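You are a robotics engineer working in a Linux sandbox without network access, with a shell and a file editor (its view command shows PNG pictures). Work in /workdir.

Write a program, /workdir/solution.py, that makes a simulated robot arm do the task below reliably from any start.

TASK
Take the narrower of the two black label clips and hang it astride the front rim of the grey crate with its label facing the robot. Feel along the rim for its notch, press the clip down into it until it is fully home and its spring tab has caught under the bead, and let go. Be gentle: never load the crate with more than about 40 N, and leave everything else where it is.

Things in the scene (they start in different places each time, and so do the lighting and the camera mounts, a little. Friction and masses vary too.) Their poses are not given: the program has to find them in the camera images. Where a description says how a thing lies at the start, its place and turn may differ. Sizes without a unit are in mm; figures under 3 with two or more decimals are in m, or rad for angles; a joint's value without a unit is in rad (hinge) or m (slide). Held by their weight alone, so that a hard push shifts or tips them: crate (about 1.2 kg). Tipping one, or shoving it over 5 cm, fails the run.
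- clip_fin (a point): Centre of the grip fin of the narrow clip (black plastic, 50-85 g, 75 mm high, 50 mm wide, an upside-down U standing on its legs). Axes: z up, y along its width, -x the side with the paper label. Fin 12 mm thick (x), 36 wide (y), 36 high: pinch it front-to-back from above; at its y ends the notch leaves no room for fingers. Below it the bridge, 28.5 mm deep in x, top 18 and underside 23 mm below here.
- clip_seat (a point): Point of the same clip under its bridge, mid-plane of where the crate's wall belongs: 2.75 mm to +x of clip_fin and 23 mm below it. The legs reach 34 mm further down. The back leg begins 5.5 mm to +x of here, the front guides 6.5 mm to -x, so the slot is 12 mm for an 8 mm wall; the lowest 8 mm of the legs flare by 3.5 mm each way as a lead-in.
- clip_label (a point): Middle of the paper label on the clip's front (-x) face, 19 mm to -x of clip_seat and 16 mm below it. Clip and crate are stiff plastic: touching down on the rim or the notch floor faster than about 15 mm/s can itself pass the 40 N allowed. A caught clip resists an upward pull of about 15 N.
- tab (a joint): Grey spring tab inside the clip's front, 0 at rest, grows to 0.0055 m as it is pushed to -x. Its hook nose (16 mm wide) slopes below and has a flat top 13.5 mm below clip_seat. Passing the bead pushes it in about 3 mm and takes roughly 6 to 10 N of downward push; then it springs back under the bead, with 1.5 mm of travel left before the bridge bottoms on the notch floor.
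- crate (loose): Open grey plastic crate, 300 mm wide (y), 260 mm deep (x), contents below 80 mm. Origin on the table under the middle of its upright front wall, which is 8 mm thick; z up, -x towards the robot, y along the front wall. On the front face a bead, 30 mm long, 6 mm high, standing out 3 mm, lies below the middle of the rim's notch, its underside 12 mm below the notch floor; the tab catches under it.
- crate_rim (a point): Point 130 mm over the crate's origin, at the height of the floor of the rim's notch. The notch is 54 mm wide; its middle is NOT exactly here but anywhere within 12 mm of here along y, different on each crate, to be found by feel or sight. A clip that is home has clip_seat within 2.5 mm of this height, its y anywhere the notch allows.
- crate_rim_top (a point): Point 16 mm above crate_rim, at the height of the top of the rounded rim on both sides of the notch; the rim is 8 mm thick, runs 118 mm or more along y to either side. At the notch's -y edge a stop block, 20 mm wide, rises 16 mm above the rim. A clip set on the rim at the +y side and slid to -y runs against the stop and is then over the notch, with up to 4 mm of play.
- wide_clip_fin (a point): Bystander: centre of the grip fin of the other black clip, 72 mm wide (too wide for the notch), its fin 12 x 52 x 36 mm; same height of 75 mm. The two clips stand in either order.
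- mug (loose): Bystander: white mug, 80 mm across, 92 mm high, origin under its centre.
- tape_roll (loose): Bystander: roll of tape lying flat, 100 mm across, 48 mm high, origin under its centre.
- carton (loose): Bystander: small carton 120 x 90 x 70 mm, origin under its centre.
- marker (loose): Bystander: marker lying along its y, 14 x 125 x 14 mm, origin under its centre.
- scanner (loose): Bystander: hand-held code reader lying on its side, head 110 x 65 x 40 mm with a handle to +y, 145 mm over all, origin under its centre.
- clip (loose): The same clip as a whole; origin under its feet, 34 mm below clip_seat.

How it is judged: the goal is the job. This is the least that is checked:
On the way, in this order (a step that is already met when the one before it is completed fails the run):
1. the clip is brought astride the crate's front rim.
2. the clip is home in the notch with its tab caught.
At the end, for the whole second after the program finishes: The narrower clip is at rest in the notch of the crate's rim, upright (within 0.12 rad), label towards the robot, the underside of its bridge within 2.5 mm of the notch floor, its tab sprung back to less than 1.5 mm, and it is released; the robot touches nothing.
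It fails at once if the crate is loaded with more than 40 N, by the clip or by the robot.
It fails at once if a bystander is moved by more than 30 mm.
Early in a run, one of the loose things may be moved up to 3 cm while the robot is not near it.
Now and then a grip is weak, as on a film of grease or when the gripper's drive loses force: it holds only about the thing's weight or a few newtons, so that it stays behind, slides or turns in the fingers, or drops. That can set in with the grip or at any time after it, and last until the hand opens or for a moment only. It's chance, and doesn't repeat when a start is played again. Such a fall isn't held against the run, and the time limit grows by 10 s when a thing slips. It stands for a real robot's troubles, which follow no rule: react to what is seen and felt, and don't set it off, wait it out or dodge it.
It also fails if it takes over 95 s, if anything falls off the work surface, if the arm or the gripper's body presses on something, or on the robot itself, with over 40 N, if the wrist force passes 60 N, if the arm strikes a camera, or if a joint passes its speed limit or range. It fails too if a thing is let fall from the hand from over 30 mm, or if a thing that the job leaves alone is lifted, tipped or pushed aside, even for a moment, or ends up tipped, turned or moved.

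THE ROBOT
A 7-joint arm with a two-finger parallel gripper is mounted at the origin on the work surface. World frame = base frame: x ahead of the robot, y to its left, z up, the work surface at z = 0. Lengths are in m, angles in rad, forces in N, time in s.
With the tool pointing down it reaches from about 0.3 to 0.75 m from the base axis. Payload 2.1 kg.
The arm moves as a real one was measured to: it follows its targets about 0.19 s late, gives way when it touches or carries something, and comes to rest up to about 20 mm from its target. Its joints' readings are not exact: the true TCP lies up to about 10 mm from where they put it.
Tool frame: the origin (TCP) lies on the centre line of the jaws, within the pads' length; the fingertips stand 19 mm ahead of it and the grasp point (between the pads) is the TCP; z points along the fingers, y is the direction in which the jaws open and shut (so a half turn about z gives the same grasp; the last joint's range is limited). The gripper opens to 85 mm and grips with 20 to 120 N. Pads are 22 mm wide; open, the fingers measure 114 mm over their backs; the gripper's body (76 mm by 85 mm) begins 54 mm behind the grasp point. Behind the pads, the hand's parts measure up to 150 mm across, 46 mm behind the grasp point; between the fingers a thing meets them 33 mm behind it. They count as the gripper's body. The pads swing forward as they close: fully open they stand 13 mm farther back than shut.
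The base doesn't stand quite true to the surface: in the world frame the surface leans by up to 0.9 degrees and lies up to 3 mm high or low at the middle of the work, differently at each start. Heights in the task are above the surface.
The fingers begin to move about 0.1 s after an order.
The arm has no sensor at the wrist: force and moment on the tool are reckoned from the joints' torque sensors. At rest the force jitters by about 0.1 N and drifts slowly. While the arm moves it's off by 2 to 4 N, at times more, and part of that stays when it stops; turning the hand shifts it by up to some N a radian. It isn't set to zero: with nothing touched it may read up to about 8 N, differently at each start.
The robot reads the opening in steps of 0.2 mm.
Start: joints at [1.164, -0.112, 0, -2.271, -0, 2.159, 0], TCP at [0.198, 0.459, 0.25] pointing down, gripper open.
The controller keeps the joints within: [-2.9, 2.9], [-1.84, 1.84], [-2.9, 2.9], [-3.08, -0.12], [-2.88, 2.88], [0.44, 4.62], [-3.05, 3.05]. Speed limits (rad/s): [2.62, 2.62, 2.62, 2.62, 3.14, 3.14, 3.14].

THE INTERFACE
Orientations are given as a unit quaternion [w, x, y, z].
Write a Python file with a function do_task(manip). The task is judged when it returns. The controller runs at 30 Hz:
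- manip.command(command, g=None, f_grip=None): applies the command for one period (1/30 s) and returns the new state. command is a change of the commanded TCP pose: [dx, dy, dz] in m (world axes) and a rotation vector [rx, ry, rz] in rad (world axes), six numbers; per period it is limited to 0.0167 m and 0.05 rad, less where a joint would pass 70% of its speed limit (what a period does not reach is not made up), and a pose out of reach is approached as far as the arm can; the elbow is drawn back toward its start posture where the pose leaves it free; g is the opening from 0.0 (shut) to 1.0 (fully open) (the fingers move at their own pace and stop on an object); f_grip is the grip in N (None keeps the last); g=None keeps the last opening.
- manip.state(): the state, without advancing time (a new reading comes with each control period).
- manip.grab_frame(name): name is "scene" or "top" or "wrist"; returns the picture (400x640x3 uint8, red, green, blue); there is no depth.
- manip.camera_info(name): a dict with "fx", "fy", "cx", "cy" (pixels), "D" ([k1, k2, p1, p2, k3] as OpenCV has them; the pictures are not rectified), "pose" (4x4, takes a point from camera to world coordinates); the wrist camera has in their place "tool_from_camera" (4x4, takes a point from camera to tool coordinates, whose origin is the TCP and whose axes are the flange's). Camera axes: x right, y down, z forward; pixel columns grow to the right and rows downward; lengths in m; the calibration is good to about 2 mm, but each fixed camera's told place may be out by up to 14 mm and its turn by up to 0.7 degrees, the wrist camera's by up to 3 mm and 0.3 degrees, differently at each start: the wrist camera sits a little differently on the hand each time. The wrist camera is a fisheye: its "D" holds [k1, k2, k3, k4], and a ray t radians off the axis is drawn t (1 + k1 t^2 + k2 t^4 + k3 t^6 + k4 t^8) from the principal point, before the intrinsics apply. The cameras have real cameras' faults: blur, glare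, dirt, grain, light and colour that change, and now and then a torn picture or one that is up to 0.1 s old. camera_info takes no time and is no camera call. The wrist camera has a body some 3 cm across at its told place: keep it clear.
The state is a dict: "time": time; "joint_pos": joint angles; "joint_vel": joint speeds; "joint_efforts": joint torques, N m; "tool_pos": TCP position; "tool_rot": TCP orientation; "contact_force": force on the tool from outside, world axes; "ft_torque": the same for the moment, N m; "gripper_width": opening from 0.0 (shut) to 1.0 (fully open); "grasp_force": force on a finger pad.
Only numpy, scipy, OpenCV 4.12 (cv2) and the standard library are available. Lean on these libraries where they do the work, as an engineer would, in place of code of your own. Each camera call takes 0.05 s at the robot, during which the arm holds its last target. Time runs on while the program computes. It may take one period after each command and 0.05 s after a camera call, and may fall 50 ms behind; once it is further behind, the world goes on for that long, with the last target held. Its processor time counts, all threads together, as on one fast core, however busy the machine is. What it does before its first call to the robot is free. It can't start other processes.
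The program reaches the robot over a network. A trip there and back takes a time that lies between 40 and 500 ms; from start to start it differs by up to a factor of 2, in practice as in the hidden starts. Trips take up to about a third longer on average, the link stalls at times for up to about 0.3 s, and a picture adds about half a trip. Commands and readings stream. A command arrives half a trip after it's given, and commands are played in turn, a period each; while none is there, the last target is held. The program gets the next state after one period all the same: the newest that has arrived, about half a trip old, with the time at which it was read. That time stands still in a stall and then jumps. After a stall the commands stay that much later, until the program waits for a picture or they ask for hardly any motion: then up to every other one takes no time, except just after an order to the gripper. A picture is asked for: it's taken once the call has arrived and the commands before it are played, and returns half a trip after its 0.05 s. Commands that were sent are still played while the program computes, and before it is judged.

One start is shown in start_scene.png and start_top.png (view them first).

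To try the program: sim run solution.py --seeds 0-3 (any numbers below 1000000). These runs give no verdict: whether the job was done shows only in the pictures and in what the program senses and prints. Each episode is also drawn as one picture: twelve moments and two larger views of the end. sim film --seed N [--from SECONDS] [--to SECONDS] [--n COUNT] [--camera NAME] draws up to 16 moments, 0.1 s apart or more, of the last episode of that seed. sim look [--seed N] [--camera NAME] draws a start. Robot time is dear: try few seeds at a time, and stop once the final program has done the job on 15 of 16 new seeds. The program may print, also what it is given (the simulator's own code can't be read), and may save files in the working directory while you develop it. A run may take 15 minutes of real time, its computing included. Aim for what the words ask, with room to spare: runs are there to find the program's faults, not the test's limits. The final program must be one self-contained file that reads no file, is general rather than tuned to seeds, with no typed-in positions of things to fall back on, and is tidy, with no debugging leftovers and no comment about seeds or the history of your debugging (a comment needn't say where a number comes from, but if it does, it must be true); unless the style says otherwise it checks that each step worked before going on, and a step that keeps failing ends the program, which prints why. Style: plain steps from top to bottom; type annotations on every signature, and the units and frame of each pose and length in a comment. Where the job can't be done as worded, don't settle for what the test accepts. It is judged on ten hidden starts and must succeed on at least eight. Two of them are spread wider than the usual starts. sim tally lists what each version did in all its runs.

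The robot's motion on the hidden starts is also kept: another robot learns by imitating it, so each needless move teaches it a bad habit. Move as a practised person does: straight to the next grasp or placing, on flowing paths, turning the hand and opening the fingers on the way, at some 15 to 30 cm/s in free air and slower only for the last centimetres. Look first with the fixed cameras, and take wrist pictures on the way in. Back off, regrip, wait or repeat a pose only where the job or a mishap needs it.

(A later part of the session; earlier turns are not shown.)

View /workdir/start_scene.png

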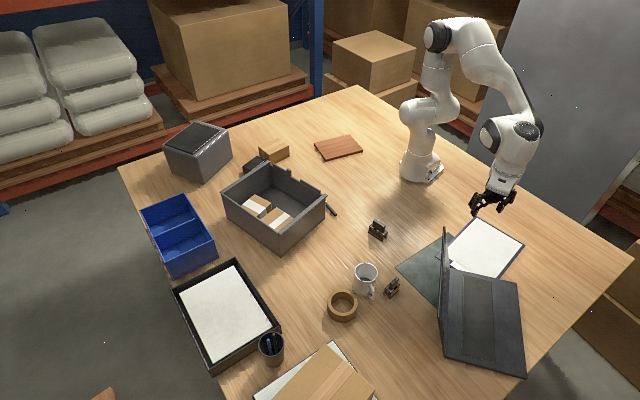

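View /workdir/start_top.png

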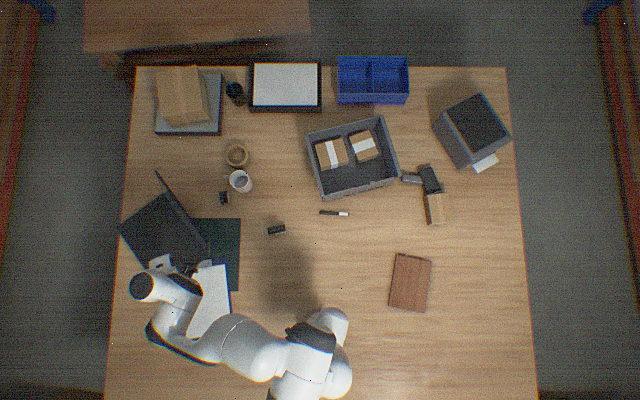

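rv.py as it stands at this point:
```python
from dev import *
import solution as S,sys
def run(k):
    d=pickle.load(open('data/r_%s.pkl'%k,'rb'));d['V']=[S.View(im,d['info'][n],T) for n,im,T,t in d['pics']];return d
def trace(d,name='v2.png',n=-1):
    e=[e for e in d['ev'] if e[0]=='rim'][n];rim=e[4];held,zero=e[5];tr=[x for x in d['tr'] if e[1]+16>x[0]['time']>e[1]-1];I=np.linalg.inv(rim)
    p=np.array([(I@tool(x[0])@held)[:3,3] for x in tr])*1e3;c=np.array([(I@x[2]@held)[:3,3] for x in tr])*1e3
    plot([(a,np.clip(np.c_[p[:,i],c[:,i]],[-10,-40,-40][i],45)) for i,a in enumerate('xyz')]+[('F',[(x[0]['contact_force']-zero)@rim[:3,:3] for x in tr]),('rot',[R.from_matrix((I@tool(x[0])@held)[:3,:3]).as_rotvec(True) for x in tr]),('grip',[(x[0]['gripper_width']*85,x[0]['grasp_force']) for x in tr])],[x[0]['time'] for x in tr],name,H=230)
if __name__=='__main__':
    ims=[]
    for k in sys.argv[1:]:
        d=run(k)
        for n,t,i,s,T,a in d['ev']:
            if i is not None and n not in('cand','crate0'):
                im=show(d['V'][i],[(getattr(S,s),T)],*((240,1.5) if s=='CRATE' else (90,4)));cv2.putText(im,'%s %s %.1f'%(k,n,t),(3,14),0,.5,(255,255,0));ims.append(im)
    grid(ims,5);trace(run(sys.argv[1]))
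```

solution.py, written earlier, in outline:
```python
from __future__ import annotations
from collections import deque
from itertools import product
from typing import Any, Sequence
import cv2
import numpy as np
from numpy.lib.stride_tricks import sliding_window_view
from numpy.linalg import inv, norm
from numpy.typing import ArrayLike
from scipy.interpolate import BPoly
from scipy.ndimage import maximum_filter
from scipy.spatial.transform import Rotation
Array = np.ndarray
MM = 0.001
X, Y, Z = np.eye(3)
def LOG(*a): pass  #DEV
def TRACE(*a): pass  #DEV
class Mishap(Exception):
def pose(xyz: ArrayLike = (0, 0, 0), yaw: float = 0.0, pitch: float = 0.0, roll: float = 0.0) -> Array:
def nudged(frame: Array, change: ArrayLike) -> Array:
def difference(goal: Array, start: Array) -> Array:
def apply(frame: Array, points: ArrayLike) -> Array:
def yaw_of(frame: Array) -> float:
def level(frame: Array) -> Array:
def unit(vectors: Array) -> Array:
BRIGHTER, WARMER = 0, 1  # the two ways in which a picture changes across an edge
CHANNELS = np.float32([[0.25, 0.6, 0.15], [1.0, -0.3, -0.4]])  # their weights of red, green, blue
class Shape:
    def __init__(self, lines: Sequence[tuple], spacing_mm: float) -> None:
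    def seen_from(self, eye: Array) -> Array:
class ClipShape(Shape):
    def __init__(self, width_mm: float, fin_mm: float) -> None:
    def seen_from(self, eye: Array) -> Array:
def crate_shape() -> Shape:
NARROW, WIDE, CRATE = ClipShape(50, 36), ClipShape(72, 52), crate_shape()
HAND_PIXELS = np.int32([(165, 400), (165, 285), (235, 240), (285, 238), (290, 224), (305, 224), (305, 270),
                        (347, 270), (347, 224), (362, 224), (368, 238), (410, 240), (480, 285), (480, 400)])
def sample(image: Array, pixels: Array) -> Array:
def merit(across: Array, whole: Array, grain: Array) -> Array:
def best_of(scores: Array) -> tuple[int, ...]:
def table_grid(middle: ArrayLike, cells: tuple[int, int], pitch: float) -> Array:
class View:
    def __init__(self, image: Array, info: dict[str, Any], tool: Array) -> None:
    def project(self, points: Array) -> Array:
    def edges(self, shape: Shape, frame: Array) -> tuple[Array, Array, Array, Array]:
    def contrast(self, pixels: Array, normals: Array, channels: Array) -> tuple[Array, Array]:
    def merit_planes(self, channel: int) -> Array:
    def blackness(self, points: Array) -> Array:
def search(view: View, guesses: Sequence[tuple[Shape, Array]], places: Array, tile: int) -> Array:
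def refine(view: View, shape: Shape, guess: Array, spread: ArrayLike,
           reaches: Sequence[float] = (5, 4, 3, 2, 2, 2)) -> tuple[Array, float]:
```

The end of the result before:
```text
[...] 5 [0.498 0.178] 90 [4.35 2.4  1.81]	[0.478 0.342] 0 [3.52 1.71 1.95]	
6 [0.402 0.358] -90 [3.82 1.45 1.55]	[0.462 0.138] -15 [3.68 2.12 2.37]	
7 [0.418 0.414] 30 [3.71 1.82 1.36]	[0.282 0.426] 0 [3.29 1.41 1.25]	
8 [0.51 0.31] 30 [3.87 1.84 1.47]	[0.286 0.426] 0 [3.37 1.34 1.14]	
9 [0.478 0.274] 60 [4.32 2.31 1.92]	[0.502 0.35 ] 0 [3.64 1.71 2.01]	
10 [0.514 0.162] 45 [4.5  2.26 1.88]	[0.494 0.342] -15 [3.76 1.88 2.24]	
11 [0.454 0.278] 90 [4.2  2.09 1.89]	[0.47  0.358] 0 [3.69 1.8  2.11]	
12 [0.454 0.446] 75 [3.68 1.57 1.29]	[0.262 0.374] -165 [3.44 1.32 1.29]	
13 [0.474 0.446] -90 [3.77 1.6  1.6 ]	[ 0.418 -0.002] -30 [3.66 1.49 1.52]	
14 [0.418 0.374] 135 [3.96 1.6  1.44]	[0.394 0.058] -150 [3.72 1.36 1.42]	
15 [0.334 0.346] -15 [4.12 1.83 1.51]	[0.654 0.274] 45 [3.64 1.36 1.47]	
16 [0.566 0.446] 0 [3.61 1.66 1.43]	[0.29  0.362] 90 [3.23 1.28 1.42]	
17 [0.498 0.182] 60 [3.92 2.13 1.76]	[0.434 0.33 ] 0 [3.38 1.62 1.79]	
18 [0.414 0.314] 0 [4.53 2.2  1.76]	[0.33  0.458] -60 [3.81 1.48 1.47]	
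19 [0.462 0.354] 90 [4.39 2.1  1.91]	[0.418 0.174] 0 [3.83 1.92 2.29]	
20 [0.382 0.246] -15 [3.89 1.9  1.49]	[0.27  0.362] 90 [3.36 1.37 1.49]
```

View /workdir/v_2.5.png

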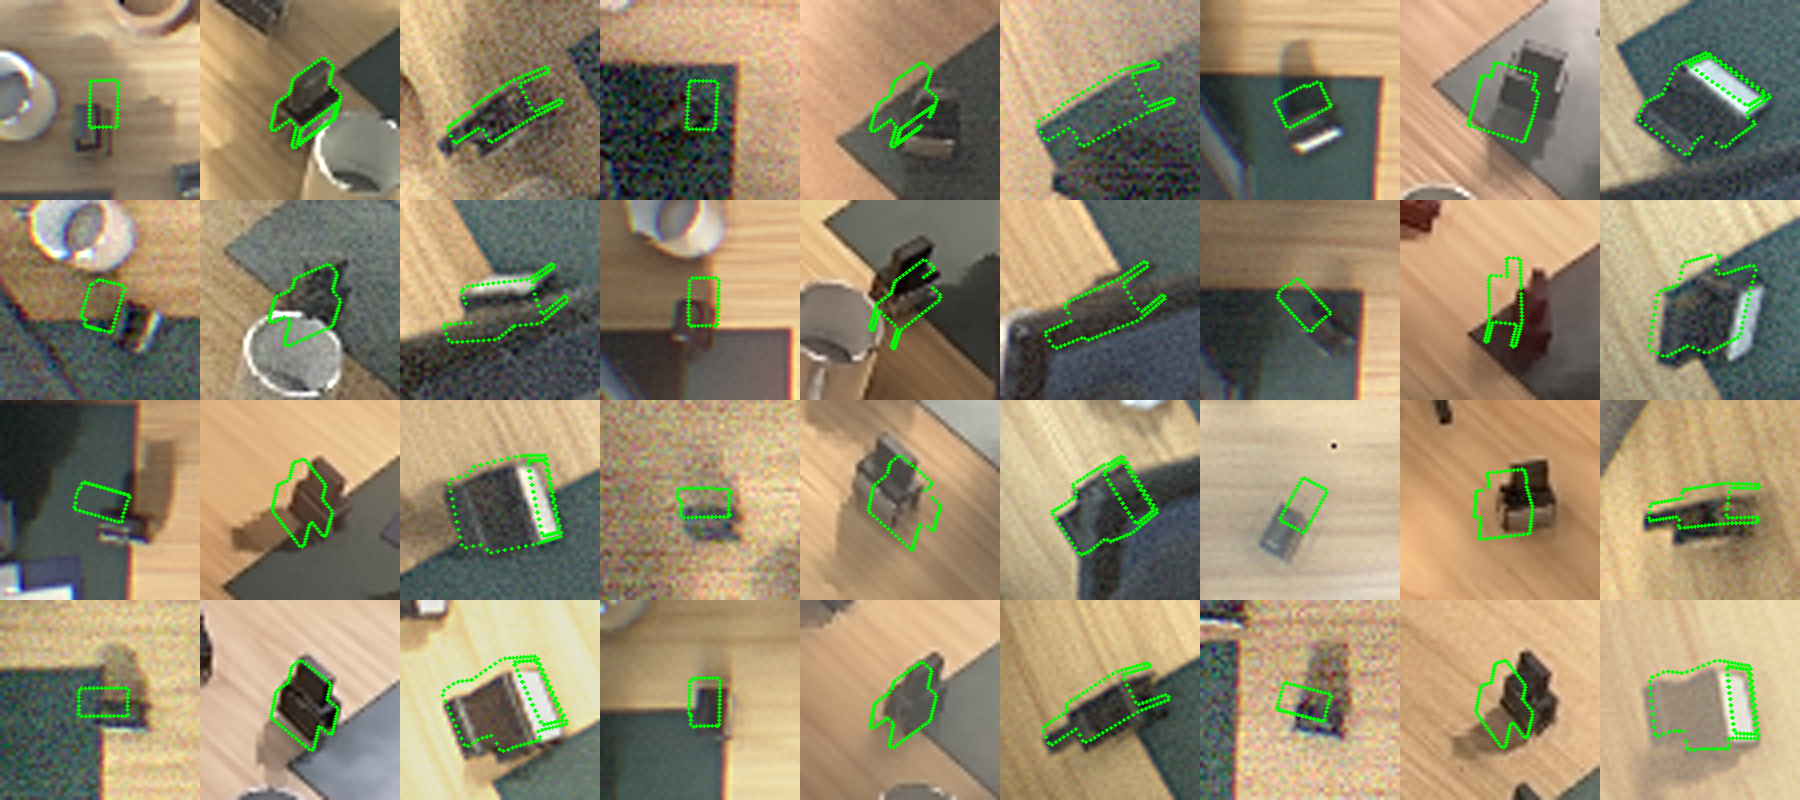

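```bash
cd /workdir; cat > t5.py <<'E'
from rv import *
from solution import *
def notch():
    L=[((4,-46,162),(4,-28,162),BRIGHTER,Z-X,Z,Z)]
    L=[((4,a,z),(4,b,z),BRIGHTER,-X,Z,Z) for a,b,z in((-46,-28,162),(-22,24,130),(28,50,142),(-70,-50,142))]
    L+=[((4,y,a),(4,y,b),BRIGHTER,s*Y,Z,Z) for y,a,b,s in((-47,146,162,1),(-27,132,162,-1),(27,132,142,1))]
    return Shape(L,2)
N=notch();ims=[]
for k in '37122 02034 52969 30874 04449 99940'.split():
    d=run(k);E={e[0]:e for e in d['ev']};v=d['V'][E['crate'][2]];T=E['crate'][4]
    ys=np.arange(-20,21,2)
    f=[refine(v,N,T@pose((0,y*MM,0)),(.001,.002,.001,0,0,0),(2,1.5)) for y in ys]
    b=max(f,key=lambda x:x[1]);held=E['rim'][5][0]
    pr=[sample(v.image,v.project(apply(v.tool@held,MM*np.array([[(x+dx,25*np.sign(-held[0,1]),z) for dx in(-1,0,1) for z in(-16,-20,-24,-28)]]))))[...,0].mean() for x in range(-20,14,2)]
    print(k,'notch',((inv(E['rim'][4])@b[0]@pose((0,0,.146)))[:3,3]*1e3).round(1),round(b[1],2),'press',(E['press'][4][:3,3]*1e3).round(1),[int(x[1]*100) for x in f]);print('   ',np.int32(pr))
    ims.append(show(v,[(N,b[0])],120,4))
grid(ims,3);trace(run('04449'))
E
python3 t5.py
```

View /workdir/v.png

View /workdir/v2.png

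```text
37122 notch [-0.3  7.5  0.1] 0.72 press [ -2.9   6.6 -22.6] [22, 23, 24, 25, 27, 29, 32, 35, 37, 40, 42, 44, 68, 72, 72, 71, 48, 43, 40, 39, 37]
    [212 170 163 180 162 149 166 202 226 227 228 229 223 191 152 136 187]
02034 notch [-1.1 13.5 -0.3] 0.4 press [ -1.  -12.2 -16.4] [13, 13, 13, 13, 13, 13, 13, 15, 16, 17, 19, 21, 22, 23, 24, 34, 37, 39, 34, 32, 24]
    [123 102 102 103  98  96  99 118 134 133 131 125 115  98  83  87 119]
52969 notch [-0.2 -0.2 -0.1] 0.41 press [ -4.1  -2.2 -22.3] [16, 16, 17, 18, 19, 19, 20, 21, 22, 41, 41, 41, 23, 22, 22, 20, 21, 21, 20, 20, 16]
    [112 102  94  99  97  93  97 108 117 115 117 120 112  98  88  84 103]
30874 notch [ -0.3 -14.5  -0. ] 0.3 press [  1.1 -13.2 -22.7] [20, 25, 28, 30, 30, 30, 29, 27, 26, 25, 25, 24, 24, 23, 23, 23, 24, 25, 25, 24, 24]
    [130  97 101 109  96  93 107 147 158 153 150 151 146 112  94  98 144]
04449 notch [ 0.1 -9.9 -0.1] 0.57 press [  0.9 -24.5 -21.2] [33, 38, 42, 45, 57, 56, 56, 55, 39, 37, 35, 34, 31, 29, 28, 26, 25, 25, 25, 24, 23]
    [ 98  72  70  73  70  67  72  93 113 111 108 111 107  81  65  70  97]
99940 notch [-0.1 10.6 -0.1] 0.38 press [  0.5   6.1 -16.9] [13, 15, 17, 19, 20, 21, 23, 25, 26, 27, 29, 30, 32, 33, 33, 37, 37, 33, 32, 31, 32]
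    [134 102  94  90  87  83  87 145 184 183 185 181 163 106  82  98 150]
```

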